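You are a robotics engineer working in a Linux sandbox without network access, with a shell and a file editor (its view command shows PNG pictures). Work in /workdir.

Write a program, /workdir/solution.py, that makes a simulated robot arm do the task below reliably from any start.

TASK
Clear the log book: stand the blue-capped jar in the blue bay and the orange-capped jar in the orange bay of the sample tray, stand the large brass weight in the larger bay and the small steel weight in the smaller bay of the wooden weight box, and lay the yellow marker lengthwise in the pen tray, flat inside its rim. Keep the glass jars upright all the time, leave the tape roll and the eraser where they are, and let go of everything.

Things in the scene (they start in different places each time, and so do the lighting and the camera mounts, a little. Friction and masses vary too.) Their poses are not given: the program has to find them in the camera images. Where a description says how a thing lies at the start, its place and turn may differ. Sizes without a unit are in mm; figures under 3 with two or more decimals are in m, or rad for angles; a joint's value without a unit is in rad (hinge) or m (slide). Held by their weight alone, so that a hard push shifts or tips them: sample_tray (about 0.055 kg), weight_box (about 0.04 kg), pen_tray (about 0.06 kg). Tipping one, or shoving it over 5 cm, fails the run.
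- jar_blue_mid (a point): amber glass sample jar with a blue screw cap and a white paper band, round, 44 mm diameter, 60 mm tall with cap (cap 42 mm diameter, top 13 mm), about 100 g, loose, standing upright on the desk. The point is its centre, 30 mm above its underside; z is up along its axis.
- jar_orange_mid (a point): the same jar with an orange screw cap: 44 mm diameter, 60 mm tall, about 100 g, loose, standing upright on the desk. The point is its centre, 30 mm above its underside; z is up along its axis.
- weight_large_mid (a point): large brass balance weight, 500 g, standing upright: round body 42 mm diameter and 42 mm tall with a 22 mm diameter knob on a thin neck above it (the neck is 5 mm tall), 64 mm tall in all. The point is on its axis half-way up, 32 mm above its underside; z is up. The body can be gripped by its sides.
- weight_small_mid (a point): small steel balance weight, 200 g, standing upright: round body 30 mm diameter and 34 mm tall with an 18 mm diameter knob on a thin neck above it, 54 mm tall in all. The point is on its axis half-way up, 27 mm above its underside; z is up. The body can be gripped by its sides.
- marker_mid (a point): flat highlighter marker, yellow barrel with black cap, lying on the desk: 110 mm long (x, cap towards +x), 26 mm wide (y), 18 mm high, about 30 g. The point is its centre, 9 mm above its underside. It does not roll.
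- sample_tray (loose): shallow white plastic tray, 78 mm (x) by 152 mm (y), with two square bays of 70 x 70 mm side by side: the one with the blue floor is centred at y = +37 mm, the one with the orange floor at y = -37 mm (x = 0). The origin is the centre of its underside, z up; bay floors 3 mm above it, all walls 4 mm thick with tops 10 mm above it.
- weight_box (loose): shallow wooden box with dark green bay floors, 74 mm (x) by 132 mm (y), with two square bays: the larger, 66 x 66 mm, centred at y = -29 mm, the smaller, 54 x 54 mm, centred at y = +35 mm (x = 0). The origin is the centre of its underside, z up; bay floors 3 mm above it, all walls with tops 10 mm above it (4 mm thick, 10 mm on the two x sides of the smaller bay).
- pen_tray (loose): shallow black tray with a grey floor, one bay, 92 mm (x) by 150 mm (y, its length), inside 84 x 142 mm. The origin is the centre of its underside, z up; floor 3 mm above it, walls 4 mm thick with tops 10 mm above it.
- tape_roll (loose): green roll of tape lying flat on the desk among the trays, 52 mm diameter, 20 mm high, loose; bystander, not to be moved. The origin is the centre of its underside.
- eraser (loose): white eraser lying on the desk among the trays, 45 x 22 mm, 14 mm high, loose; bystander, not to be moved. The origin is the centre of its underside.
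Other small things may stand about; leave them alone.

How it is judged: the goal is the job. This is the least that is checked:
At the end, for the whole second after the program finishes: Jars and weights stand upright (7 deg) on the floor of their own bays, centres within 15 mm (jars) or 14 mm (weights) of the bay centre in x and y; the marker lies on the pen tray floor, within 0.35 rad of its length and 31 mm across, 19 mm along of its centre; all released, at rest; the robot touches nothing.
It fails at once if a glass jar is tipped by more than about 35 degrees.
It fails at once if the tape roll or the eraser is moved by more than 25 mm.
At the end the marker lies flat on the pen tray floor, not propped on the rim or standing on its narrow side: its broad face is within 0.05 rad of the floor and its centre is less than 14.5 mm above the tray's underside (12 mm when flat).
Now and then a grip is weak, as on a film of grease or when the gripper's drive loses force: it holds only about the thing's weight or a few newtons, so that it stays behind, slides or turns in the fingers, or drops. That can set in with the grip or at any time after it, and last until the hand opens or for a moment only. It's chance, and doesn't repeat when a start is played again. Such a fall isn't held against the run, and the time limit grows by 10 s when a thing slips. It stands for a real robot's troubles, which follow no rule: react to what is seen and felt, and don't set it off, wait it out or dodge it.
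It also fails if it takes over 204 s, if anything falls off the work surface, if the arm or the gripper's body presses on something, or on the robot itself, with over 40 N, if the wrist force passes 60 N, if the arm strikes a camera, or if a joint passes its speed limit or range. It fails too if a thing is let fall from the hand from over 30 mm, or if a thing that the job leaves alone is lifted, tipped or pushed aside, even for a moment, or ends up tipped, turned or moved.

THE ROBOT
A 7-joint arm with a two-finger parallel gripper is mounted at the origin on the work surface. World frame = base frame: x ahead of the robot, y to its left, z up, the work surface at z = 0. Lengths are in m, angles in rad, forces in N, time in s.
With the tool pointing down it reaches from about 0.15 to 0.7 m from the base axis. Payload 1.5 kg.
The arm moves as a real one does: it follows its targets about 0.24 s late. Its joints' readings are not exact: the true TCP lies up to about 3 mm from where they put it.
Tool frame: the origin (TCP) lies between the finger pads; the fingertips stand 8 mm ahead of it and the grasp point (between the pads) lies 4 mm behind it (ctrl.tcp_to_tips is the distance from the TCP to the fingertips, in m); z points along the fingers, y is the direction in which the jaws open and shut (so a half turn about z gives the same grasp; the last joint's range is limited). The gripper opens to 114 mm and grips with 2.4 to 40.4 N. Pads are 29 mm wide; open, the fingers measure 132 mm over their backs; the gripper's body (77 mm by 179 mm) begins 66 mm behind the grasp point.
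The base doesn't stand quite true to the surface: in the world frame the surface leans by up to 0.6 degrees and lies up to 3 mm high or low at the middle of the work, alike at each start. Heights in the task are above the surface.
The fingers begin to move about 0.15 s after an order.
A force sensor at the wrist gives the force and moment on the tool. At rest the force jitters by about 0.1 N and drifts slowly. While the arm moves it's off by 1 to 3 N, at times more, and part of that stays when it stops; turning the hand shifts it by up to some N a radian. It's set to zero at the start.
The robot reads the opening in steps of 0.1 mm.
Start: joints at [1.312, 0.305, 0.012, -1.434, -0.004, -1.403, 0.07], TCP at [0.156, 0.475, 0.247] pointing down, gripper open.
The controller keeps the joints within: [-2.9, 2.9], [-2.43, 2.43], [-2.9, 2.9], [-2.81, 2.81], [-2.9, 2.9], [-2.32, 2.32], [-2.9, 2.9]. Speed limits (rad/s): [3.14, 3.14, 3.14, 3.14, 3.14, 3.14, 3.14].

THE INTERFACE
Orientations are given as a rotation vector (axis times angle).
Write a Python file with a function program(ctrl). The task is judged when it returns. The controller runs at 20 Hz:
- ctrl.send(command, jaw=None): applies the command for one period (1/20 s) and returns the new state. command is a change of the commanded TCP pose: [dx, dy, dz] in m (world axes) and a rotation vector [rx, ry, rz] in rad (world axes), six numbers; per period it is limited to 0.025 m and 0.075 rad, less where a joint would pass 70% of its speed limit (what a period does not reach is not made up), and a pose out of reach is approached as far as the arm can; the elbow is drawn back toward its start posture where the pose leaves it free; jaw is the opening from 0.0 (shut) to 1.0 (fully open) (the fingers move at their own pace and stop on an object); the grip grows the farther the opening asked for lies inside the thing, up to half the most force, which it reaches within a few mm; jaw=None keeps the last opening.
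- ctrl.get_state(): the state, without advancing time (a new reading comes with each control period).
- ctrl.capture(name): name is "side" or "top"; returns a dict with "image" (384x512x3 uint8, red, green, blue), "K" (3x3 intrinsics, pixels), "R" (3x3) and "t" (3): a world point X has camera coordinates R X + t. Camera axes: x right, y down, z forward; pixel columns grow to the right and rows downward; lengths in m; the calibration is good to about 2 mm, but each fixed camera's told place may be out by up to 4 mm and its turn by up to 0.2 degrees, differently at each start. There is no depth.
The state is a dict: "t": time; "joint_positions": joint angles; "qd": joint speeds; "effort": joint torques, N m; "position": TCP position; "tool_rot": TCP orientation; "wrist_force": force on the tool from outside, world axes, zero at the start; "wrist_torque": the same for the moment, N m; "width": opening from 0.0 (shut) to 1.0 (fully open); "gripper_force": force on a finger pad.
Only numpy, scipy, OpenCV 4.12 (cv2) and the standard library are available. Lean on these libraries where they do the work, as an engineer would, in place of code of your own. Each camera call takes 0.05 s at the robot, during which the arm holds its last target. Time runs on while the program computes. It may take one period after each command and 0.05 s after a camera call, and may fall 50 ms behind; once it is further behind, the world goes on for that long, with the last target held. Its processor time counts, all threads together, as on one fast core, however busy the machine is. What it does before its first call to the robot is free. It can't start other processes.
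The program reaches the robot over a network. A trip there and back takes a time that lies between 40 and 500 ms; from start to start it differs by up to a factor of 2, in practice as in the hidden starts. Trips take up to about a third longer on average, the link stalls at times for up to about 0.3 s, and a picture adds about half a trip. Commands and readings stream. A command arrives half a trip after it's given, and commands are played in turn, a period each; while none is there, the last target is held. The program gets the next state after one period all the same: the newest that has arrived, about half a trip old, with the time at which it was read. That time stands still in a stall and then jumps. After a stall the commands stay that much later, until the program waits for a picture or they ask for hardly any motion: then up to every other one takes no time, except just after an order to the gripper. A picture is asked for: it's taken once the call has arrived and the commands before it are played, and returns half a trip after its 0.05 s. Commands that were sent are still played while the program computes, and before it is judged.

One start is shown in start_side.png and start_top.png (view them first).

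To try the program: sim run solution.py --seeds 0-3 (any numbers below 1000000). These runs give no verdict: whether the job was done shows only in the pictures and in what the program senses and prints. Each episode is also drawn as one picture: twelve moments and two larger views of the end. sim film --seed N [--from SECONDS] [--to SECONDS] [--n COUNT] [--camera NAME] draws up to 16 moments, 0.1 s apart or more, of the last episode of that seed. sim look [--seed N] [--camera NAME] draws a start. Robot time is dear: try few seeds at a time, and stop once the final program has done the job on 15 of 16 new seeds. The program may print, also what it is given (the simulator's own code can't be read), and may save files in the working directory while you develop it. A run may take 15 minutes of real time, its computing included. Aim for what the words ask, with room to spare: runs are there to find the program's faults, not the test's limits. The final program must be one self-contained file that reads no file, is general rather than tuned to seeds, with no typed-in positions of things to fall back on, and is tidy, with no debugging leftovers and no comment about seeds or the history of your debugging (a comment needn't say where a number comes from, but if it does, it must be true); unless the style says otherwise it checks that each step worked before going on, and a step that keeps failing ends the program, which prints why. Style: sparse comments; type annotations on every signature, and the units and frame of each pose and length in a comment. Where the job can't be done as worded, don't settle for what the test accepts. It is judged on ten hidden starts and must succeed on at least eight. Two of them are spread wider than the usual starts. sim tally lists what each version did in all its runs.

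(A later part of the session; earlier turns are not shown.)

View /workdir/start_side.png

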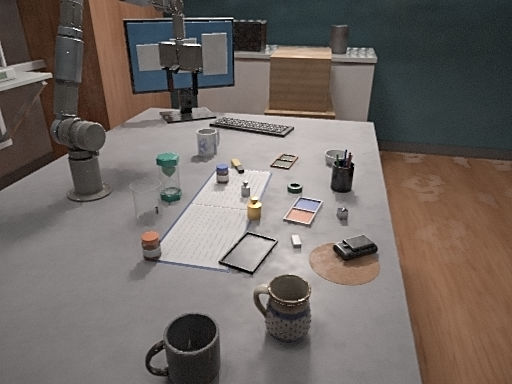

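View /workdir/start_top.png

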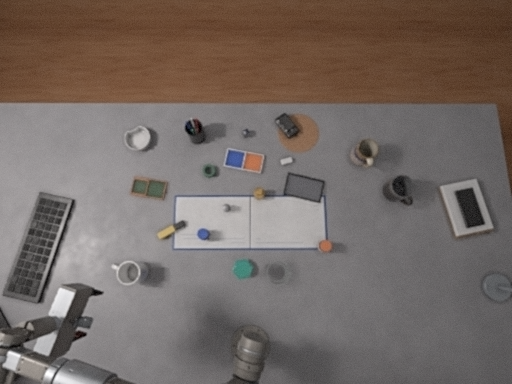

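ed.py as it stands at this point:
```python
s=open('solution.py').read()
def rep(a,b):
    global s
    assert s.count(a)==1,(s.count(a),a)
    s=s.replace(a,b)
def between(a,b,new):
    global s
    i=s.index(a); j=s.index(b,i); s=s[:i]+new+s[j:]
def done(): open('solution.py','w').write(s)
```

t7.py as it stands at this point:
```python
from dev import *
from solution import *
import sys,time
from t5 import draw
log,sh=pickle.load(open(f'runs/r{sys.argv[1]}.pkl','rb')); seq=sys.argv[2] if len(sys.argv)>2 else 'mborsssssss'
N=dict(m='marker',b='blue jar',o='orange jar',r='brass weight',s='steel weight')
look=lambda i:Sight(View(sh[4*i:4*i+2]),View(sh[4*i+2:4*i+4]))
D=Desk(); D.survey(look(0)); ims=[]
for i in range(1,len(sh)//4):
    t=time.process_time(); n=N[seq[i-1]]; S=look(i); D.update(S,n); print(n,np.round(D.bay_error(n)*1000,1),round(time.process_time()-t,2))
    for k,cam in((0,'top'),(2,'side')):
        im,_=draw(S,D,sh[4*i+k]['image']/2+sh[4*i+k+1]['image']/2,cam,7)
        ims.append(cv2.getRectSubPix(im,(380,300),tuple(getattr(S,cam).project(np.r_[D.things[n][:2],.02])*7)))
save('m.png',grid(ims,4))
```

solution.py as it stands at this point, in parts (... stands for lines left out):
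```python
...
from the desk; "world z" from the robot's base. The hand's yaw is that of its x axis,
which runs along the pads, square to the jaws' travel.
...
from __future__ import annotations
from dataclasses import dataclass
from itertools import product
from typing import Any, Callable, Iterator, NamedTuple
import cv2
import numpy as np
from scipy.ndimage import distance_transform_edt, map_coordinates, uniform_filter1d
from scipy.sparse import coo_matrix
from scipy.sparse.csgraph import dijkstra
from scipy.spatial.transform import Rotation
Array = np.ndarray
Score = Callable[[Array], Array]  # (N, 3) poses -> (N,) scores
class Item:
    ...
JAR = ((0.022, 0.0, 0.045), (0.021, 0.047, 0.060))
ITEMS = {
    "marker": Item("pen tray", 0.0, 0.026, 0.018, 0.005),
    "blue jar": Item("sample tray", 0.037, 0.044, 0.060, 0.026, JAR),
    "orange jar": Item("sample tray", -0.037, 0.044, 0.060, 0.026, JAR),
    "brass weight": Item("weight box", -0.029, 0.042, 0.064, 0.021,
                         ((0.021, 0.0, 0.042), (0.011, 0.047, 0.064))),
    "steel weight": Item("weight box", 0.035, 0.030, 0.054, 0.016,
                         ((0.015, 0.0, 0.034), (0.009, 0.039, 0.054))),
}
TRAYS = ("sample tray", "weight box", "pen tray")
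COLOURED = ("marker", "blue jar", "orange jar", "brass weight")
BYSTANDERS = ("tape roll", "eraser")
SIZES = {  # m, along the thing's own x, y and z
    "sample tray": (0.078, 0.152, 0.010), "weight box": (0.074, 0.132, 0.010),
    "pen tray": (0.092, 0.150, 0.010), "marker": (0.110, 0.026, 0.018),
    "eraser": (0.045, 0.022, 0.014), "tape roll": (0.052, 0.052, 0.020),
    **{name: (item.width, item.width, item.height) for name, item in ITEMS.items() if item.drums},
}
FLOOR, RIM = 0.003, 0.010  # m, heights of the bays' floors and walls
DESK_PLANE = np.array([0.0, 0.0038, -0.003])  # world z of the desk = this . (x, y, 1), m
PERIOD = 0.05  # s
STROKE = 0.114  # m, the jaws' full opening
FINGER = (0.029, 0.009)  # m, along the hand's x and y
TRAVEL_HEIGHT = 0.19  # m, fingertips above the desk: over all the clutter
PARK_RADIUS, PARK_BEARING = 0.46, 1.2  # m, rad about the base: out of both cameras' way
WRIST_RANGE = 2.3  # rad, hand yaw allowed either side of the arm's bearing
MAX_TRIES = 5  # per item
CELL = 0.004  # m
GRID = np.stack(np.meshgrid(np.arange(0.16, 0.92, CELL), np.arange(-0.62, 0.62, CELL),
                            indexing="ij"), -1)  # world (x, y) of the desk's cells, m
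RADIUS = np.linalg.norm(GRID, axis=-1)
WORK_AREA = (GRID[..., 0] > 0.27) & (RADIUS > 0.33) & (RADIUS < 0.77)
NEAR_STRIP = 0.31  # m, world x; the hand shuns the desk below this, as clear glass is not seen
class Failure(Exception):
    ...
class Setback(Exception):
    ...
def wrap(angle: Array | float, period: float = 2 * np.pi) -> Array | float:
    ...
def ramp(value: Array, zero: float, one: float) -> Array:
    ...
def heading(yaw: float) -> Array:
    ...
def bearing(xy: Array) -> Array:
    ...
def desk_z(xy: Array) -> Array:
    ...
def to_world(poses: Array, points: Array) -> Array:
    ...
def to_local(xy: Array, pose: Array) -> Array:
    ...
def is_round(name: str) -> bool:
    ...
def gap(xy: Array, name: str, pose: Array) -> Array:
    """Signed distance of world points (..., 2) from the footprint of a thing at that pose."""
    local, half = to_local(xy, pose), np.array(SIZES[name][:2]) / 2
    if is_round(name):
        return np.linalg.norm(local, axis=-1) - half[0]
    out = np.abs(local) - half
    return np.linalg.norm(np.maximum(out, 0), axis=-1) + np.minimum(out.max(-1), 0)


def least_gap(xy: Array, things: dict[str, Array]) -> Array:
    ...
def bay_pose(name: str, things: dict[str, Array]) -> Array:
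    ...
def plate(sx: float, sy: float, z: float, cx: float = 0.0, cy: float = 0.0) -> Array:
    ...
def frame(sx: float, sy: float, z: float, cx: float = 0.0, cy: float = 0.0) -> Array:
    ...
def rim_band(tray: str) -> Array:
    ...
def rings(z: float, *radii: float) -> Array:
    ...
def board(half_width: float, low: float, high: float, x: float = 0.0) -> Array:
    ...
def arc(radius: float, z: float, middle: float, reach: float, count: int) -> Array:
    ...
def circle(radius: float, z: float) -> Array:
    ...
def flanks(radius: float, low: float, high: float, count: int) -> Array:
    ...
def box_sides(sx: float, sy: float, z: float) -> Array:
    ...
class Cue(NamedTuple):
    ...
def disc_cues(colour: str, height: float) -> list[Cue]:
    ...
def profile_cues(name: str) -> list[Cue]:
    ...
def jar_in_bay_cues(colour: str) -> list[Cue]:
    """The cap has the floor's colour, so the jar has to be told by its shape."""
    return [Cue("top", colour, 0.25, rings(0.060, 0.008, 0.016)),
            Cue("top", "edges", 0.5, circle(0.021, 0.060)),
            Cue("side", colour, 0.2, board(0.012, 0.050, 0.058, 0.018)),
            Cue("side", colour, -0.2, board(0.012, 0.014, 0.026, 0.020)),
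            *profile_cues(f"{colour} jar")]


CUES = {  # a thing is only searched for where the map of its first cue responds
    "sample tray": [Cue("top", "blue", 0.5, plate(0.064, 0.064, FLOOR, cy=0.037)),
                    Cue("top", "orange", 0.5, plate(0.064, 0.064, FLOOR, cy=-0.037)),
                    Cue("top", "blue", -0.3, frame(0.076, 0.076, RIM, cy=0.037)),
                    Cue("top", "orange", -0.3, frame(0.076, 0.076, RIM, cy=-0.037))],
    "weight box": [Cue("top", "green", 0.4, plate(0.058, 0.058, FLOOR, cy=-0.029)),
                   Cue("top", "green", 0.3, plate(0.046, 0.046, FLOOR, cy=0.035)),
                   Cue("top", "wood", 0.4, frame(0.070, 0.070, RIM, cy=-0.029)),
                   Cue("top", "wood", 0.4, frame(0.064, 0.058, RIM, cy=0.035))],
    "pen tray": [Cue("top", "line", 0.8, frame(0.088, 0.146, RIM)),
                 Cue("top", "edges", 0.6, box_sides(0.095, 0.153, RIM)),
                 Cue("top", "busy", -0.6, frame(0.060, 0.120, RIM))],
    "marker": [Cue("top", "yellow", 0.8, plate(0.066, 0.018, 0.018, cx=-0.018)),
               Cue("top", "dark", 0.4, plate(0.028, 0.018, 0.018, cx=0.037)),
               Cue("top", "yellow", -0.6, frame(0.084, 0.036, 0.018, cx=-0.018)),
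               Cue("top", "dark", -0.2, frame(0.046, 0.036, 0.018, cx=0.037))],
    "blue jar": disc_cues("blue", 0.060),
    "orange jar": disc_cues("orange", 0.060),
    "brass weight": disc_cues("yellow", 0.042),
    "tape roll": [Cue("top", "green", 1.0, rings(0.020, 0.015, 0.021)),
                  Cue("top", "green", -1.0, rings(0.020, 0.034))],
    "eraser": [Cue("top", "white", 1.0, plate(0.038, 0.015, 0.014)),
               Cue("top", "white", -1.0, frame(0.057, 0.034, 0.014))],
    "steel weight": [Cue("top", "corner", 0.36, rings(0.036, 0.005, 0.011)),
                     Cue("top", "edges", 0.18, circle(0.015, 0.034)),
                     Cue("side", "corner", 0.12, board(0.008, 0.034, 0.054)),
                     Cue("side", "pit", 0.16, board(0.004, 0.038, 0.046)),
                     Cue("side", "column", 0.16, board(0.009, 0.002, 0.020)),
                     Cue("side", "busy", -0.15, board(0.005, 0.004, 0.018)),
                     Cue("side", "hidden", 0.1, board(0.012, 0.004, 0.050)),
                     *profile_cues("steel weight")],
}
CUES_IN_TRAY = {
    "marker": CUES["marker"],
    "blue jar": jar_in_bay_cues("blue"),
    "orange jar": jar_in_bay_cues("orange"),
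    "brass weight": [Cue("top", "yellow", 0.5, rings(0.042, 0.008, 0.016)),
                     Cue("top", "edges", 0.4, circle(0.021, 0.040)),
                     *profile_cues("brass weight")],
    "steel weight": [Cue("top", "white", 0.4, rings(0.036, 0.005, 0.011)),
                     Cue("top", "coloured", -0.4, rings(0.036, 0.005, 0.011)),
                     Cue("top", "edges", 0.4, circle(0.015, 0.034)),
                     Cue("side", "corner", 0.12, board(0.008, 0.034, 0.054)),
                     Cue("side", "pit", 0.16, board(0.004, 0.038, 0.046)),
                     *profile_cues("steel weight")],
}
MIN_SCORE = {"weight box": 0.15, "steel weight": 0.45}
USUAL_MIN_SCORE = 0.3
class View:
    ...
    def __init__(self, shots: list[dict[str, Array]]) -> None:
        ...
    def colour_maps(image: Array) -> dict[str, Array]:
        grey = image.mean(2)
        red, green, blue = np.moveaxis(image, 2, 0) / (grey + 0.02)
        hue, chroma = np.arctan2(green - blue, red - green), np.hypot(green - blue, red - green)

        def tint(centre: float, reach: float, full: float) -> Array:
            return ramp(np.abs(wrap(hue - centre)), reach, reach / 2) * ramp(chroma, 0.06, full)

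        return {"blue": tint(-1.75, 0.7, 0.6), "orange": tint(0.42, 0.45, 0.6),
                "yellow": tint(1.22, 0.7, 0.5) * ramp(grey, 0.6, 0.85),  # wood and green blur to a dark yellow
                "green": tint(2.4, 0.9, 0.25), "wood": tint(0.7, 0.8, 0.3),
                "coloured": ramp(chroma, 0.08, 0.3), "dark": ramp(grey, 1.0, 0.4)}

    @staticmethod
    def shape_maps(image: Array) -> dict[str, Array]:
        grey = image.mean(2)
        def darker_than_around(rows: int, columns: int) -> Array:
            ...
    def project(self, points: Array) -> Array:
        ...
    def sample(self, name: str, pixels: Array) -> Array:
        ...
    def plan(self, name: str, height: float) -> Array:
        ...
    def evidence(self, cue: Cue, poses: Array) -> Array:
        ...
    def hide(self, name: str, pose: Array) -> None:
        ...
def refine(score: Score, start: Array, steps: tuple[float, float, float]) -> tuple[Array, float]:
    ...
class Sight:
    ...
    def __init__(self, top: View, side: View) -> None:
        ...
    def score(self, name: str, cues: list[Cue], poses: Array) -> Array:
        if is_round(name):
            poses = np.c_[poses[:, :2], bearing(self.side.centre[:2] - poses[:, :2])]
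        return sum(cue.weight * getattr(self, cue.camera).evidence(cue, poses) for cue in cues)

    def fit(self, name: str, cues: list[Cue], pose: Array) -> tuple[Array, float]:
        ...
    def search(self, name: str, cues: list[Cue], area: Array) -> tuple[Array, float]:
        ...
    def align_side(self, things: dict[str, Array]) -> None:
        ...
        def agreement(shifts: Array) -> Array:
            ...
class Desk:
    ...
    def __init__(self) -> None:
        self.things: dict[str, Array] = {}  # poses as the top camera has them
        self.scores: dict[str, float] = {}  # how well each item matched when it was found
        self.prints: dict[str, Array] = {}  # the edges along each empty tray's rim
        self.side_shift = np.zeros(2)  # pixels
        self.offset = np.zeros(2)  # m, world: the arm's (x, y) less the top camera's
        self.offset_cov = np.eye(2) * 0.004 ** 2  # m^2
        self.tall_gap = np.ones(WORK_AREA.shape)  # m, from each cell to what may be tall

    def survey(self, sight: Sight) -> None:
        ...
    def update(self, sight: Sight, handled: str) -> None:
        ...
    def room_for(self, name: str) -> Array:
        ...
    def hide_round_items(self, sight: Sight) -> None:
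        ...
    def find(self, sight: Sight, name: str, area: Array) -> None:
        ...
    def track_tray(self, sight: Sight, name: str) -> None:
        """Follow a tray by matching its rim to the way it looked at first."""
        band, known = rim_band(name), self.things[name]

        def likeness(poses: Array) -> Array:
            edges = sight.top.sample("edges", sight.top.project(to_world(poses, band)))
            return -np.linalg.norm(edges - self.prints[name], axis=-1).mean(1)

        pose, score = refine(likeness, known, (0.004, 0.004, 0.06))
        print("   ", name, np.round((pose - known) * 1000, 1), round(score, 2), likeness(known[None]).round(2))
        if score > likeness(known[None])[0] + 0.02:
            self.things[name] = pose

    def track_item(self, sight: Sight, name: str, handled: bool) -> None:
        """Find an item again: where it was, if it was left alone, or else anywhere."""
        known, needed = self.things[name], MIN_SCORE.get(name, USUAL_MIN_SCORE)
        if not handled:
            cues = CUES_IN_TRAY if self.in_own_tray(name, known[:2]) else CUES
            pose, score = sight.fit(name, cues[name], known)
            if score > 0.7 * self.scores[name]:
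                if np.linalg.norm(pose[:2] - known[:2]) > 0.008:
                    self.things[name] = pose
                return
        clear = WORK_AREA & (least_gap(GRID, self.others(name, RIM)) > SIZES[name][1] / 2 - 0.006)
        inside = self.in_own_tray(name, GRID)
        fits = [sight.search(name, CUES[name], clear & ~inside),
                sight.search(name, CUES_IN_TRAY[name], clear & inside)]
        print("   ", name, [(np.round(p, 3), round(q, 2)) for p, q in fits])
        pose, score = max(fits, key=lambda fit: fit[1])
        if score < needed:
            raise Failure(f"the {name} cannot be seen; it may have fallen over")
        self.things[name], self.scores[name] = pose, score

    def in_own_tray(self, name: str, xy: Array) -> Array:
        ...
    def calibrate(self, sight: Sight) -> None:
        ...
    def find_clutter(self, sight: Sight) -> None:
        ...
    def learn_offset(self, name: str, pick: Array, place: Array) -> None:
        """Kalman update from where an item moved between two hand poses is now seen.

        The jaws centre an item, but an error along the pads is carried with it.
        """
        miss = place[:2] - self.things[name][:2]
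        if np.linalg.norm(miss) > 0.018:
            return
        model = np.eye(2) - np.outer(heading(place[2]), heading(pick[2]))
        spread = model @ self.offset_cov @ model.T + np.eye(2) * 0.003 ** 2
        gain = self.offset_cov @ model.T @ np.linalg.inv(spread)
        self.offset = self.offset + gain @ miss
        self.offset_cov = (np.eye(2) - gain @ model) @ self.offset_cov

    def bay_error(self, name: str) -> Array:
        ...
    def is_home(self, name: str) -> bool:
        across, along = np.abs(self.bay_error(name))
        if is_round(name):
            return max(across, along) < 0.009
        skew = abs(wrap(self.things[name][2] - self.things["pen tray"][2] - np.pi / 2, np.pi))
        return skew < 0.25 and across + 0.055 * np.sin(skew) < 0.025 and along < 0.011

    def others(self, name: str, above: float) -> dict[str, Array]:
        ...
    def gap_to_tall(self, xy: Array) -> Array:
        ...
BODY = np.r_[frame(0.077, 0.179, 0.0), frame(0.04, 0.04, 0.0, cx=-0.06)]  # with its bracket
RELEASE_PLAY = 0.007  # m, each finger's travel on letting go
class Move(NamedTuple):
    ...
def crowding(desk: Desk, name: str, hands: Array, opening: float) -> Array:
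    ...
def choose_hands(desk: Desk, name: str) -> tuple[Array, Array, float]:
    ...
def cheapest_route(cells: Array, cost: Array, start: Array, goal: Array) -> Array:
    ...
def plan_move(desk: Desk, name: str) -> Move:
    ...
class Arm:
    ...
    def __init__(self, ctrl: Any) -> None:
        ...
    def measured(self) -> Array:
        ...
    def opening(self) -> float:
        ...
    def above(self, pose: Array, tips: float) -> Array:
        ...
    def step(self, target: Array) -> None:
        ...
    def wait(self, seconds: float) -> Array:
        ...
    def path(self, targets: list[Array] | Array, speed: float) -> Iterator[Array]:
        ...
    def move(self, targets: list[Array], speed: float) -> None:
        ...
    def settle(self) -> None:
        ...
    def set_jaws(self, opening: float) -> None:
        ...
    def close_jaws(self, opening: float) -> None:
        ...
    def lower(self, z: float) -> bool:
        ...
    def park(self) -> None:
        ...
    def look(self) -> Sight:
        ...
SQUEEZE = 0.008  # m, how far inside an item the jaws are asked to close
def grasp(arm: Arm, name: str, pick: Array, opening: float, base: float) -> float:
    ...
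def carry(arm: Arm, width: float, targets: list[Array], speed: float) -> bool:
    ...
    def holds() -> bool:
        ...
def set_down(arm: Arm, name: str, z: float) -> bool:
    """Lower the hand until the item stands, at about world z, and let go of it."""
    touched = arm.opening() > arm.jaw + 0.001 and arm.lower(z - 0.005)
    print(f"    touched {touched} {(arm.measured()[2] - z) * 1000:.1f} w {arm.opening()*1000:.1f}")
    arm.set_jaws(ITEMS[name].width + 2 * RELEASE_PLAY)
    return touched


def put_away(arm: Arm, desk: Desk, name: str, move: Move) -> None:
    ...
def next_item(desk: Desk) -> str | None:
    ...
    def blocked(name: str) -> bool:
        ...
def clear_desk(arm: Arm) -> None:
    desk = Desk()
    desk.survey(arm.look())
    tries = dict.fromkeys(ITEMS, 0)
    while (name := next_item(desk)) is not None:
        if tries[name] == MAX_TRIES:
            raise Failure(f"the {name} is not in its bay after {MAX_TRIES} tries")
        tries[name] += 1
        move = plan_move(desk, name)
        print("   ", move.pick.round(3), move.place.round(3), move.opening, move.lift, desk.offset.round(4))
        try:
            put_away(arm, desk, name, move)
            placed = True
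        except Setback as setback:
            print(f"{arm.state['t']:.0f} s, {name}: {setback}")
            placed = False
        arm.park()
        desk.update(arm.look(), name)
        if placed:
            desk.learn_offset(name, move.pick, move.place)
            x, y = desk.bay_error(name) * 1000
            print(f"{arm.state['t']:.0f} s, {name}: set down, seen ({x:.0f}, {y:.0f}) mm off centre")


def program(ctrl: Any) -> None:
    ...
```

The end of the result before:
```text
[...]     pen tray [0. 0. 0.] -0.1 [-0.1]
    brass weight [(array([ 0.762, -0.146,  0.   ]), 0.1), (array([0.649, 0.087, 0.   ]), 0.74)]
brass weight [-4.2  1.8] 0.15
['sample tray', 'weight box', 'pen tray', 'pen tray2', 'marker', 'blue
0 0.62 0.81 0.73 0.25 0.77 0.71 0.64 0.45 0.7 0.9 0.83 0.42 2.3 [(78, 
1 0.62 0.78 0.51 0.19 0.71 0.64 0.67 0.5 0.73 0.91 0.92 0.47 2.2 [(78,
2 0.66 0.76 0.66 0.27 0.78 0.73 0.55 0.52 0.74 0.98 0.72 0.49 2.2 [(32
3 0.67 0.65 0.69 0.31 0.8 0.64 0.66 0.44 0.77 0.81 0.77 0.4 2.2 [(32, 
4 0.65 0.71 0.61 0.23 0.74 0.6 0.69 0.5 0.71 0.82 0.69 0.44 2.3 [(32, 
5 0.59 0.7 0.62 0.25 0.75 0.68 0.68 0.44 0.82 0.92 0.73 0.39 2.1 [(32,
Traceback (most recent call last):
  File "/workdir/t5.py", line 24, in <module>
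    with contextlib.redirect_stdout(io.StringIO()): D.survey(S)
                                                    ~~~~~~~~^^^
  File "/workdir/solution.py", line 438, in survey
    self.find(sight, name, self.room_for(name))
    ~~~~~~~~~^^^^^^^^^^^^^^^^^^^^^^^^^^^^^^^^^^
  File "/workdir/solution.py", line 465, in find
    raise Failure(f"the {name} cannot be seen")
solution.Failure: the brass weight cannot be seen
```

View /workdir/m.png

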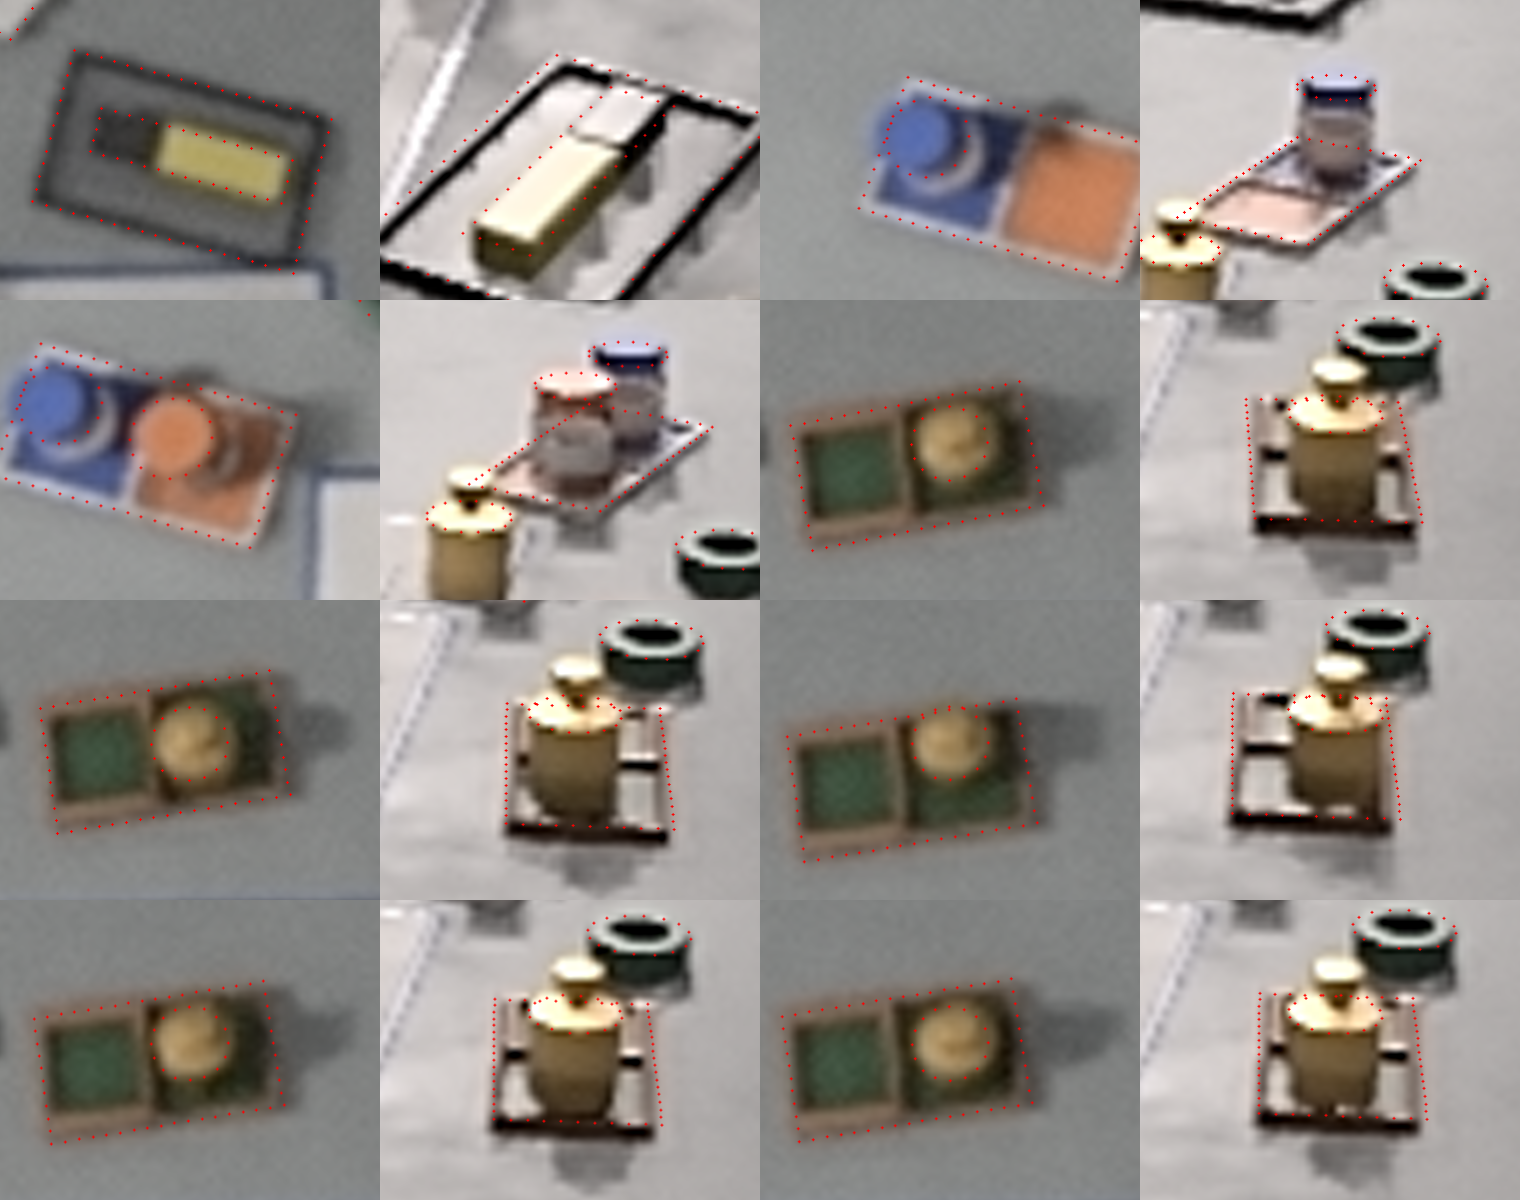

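```bash
cd /workdir; python3 - <<'E'
from ed import *
rep('''        return {"blue": tint(-1.75, 0.7, 0.6), "orange": tint(0.42, 0.45, 0.6),
                "yellow": tint(1.22, 0.7, 0.5) * ramp(grey, 0.6, 0.85),  # wood and green blur to a dark yellow
''','''        brass = tint(1.22, 0.7, 0.5)  # wood and green blur into a dark shade of this
        return {"blue": tint(-1.75, 0.7, 0.6), "orange": tint(0.42, 0.45, 0.6),
                "brass": brass, "yellow": brass * ramp(grey, 0.6, 0.85),
''')
rep('disc_cues("yellow", 0.042)','disc_cues("brass", 0.042)')
rep('''[Cue("top", "yellow", 0.5, rings(0.042, 0.008, 0.016)),
                     Cue("top", "edges", 0.4, circle(0.021, 0.040)),''','''[Cue("top", "brass", 0.3, rings(0.042, 0.005, 0.011)),
                     Cue("top", "edges", 0.6, circle(0.021, 0.036)),''')
rep('''        spread = model @ self.offset_cov @ model.T + np.eye(2) * 0.003 ** 2
''','''        noise = 0.006 if is_round(name) else 0.003  # m
        spread = model @ self.offset_cov @ model.T + np.eye(2) * noise ** 2
''')
rep('np.eye(2) * 0.004 ** 2','np.eye(2) * 0.003 ** 2')
rep('''        if is_round(name):
            return max(across, along) < 0.009
''','''        slack = 0.005 if name in self.seated else 0.0  # m; felt on the floor, it is off the walls
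        if is_round(name):
            return max(across, along) < 0.008 + slack
''')
rep('along < 0.011','along < 0.011 + slack')
rep('''        self.scores: dict''','''        self.seated: set[str] = set()  # items last set down at the height of their bay's floor
        self.scores: dict''')
rep('''                    self.things[name] = pose
                return
''','''                    self.things[name] = pose
                    self.seated.discard(name)
                return
''')
rep('''    """Lower the hand until the item stands, at about world z, and let go of it."""
    touched = arm.opening() > arm.jaw + 0.001 and arm.lower(z - 0.005)
    print(f"    touched {touched} {(arm.measured()[2] - z) * 1000:.1f} w {arm.opening()*1000:.1f}")
    arm.set_jaws(ITEMS[name].width + 2 * RELEASE_PLAY)
    return touched
''','''    """Lower the item until it stands and let go; say whether that was felt at world z."""
    touched = arm.opening() > arm.jaw + 0.001 and arm.lower(z - 0.005)
    error = arm.measured()[2] - z
    print(f"    touched {touched} {error * 1000:.1f} w {arm.opening()*1000:.1f}")
    arm.set_jaws(ITEMS[name].width + 2 * RELEASE_PLAY)
    return touched and abs(error) < 0.0035
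''')
rep('''            put_away(arm, desk, name, move)
            placed = True
''','''            put_away(arm, desk, name, move)
            desk.seated.add(name)
''')
rep('''            placed = False
''','''            desk.seated.discard(name)
''')
rep('if placed:','if name in desk.seated:')
rep('''        print("   ", name, np.round((pose - known) * 1000, 1), round(score, 2), likeness(known[None]).round(2))
        if score > likeness(known[None])[0] + 0.02:
''','''        if score > likeness(known[None])[0] + 0.02:
            print("    MOVED", name, np.round((pose - known) * 1000, 1), round(score, 2), likeness(known[None]).round(2))
''')
done()
E
export OMP_NUM_THREADS=1; python3 t7.py 0 mborrrrr | grep -v '^ ';  python3 t5.py $(seq 0 19) | cut -c1-70; cat solution.py hook.py > dbg.py;  time sim run dbg.py --seeds 13-15
```

```text
marker [-1.8  3.4] 0.19
blue jar [ 3.8 -5.2] 0.15
orange jar [2.3 5. ] 0.16
brass weight [0.3 5.9] 0.15
brass weight [-6.1 11.2] 0.15
brass weight [7.9 1.6] 0.16
brass weight [-1.1  7.7] 0.16
brass weight [-3.8  0.8] 0.15
['sample tray', 'weight box', 'pen tray', 'pen tray2', 'marker', 'blue
0 0.62 0.81 0.73 0.25 0.77 0.71 0.64 0.58 0.7 0.9 0.83 0.41 2.5 [(78, 
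1 0.62 0.78 0.51 0.19 0.71 0.64 0.67 0.59 0.73 0.91 0.93 0.47 2.2 [(78
2 0.66 0.76 0.66 0.27 0.78 0.73 0.55 0.58 0.74 0.98 0.72 0.5 2.3 [(32,
3 0.67 0.65 0.69 0.31 0.8 0.64 0.66 0.59 0.77 0.81 0.76 0.39 2.4 [(32,
4 0.65 0.71 0.61 0.23 0.74 0.6 0.69 0.6 0.71 0.82 0.69 0.44 2.5 [(32, 
5 0.59 0.7 0.62 0.25 0.75 0.68 0.68 0.6 0.82 0.92 0.73 0.33 2.3 [(32, 
6 0.58 0.61 0.65 0.23 0.63 0.57 0.54 0.42 0.49 0.85 0.69 0.41 2.1 [(78
7 0.65 0.73 0.7 0.25 0.74 0.74 0.64 0.56 0.7 0.61 0.73 0.41 2.5 [(32, 
8 0.66 0.69 0.7 0.29 0.77 0.69 0.6 0.57 0.75 0.94 0.69 0.43 2.6 [(32, 
9 0.53 0.73 0.57 0.3 0.73 0.72 0.61 0.54 0.73 0.92 0.82 0.6 2.7 [(32, 
10 0.58 0.66 0.62 0.28 0.72 0.6 0.57 0.46 0.63 0.86 0.7 0.48 2.7 [(32,
11 0.72 0.68 0.47 0.19 0.76 0.75 0.68 0.58 0.63 0.75 0.84 0.39 2.7 [(3
12 0.61 0.77 0.72 0.24 0.78 0.68 0.62 0.56 0.71 0.85 0.82 0.39 2.7 [(7
13 0.52 0.51 0.63 0.24 0.67 0.62 0.55 0.54 0.59 0.82 0.84 0.35 2.5 [(7
14 0.67 0.5 0.45 0.27 0.73 0.8 0.64 0.58 0.53 0.89 0.56 0.46 2.5 [(32,
15 0.64 0.31 0.56 0.18 0.57 0.63 0.62 0.45 0.42 0.91 0.71 0.38 2.4 [(3
16 0.67 0.77 0.71 0.27 0.74 0.76 0.7 0.6 0.57 0.89 0.68 0.37 2.7 [(32,
17 0.62 0.49 0.59 0.22 0.7 0.54 0.62 0.49 0.44 0.83 0.67 0.42 2.4 [(32
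18 0.69 0.53 0.59 0.25 0.75 0.79 0.6 0.62 0.74 0.97 0.78 0.4 2.7 [(32,
19 0.59 0.37 0.66 0.28 0.75 0.68 0.59 0.47 0.47 0.94 0.81 0.44 2.3 [(3
seed 13: ran (129.49 s, 2.39 s of it while the program computed)
  peaks (forces smoothed over 0.04 s; joint_speed as a share of its limit): {'wrist_N': 14.74, 'joint_speed': 0.45}
  printed:
        [ 0.449 -0.011 -0.214] [ 0.674 -0.181 -1.373] 0.055999999999999994 0.078 [-0.0034 -0.0006]
        touched True -0.1 w 25.9
        marker [(array([ 0.405, -0.274,  4.144]), 0.34), (array([ 0.678, -0.177,  4.881]), 0.73)]
    34 s, marker: set down, seen (5, 4) mm off centre
        [ 0.521 -0.16  -0.262] [ 0.675  0.272 -0.262] 0.08399999999999999 0.041 [-0.0061 -0.0017]
        touched True -0.2 w 43.4
        blue jar [(array([0., 0., 0.]), -inf), (array([0.68 , 0.278, 0.   ]), 0.76)]
    58 s, blue jar: set down, seen (4, 6) mm off centre
        [ 0.434  0.063 -0.262] [ 0.664  0.199 -0.262] 0.08399999999999999 0.041 [-0.006  -0.0027]
        touched True -0.2 w 43.4
        orange jar [(array([ 0.745, -0.172,  0.   ]), 0.15), (array([0.668, 0.206, 0.   ]), 0.76)]
    82 s, orange jar: set down, seen (2, 7) mm off centre
        [ 0.414 -0.257 -0.524] [ 0.569  0.05  -0.524] 0.082 0.049999999999999996 [-0.0059 -0.0036]
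        touched True -0.0 w 41.5
        brass weight [(array([ 0.75, -0.18,  0.  ]), 0.11), (array([0.574, 0.051, 0.   ]), 0.72)]
    106 s, brass weight: set down, seen (4, 2) mm off centre
        [0.528 0.195 0.262] [0.587 0.112 1.047] 0.07 0.045 [-0.0059 -0.0038]
        touched True 2.2 w 29.2
        steel weight [(array([ 0.683, -0.247,  0.   ]), 0.41), (array([0.591, 0.114, 0.   ]), 0.94)]
    126 s, steel weight: set down, seen (4, 3) mm off centre
    Done: all five things are seen in their bays.
    log 1
seed 14: ran (126.82 s, 2.49 s of it while the program computed)
  peaks (forces smoothed over 0.04 s; joint_speed as a share of its limit): {'wrist_N': 14.29, 'joint_speed': 0.52}
  printed:
        [0.346 0.319 1.787] [ 0.485 -0.208  1.32 ] 0.066 0.032 [0.0007 0.0001]
        touched True -0.1 w 25.8
        marker [(array([ 0.751, -0.2  ,  1.719]), 0.42), (array([ 0.485, -0.21 ,  1.362]), 0.77)]
    29 s, marker: set down, seen (-1, 2) mm off centre
        [ 0.438 -0.078 -0.262] [ 0.637  0.015 -0.262] 0.08399999999999999 0.041 [0.001  0.0003]
        touched True -0.1 w 43.4
        blue jar [(array([0., 0., 0.]), -inf), (array([0.639, 0.024, 0.   ]), 0.71)]
    52 s, blue jar: set down, seen (3, 8) mm off centre
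        [0.428 0.178 0.   ] [ 0.653 -0.057  0.   ] 0.08399999999999999 0.041 [ 0.0006 -0.0013]
        touched True -0.1 w 43.4
        orange jar [(array([0., 0., 0.]), -inf), (array([ 0.653, -0.051,  0.   ]), 0.71)]
    76 s, orange jar: set down, seen (1, 6) mm off centre
        [ 0.504  0.042 -0.524] [ 0.597  0.276 -0.524] 0.082 0.049999999999999996 [ 0.0005 -0.0023]
        touched True -0.2 w 41.5
        brass weight [(array([ 0.742, -0.18 ,  0.   ]), 0.18), (array([0.602, 0.279, 0.   ]), 0.71)]
    99 s, brass weight: set down, seen (5, 1) mm off centre
        [ 0.536 -0.026 -0.262] [ 0.584  0.339 -0.785] 0.07 0.045 [ 0.0002 -0.0029]
        touched True -0.2 w 29.3
        steel weight [(array([ 0.754, -0.145,  0.   ]), 0.46), (array([0.587, 0.342, 0.   ]), 0.71)]
    123 s, steel weight: set down, seen (3, 2) mm off centre
    Done: all five things are seen in their bays.
    log 2
seed 15: ran (141.19 s, 2.52 s of it while the program computed)
  peaks (forces smoothed over 0.04 s; joint_speed as a share of its limit): {'wrist_N': 10.73, 'joint_speed': 0.44}
  printed:
        [0.419 0.249 1.319] [0.582 0.03  1.775] 0.066 0.032 [0.0007 0.0001]
        touched True -0.0 w 25.8
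        marker [(array([0.509, 0.05 , 0.075]), 0.25), (array([0.583, 0.027, 1.862]), 0.56)]
    39 s, marker: set down, seen (0, -3) mm off centre
        [ 0.395 -0.154 -0.524] [ 0.627 -0.265 -0.524] 0.08399999999999999 0.041 [0.     0.0002]
        touched True -0.2 w 43.2
        blue jar [(array([0., 0., 0.]), -inf), (array([ 0.627, -0.261,  0.   ]), 0.77)]
    64 s, blue jar: set down, seen (-1, 4) mm off centre
        [ 0.511 -0.187 -1.047] [ 0.606 -0.337 -1.047] 0.08399999999999999 0.041 [-0.0001 -0.0004]
        touched True -0.2 w 43.2
        orange jar [(array([ 0.743, -0.216,  0.   ]), 0.16), (array([ 0.605, -0.335,  0.   ]), 0.78)]
    87 s, orange jar: set down, seen (-1, 1) mm off centre
        [ 0.47   0.048 -0.262] [ 0.521  0.316 -0.262] 0.082 0.049999999999999996 [-0.0001 -0.0004]
        touched True -0.2 w 41.3
        brass weight [(array([0.576, 0.002, 0.   ]), 0.28), (array([0.525, 0.32 , 0.   ]), 0.68)]
    112 s, brass weight: set down, seen (4, 4) mm off centre
        [0.433 0.119 0.262] [0.526 0.38  1.309] 0.07 0.045 [-0.0001 -0.0011]
        touched True -0.2 w 29.3
        steel weight [(array([ 0.56 , -0.014,  0.   ]), 0.48), (array([0.529, 0.385, 0.   ]), 0.71)]
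    138 s, steel weight: set down, seen (3, 5) mm off centre
    Done: all five things are seen in their bays.
    log 3
seed 13 drawn, picture: /workdir/pics/film_25_13.png
seed 14 drawn, picture: /workdir/pics/film_25_14.png
seed 15 drawn, picture: /workdir/pics/film_25_15.png
3 run

real	2m41.341s
user	0m0.023s
sys	0m0.015s
```

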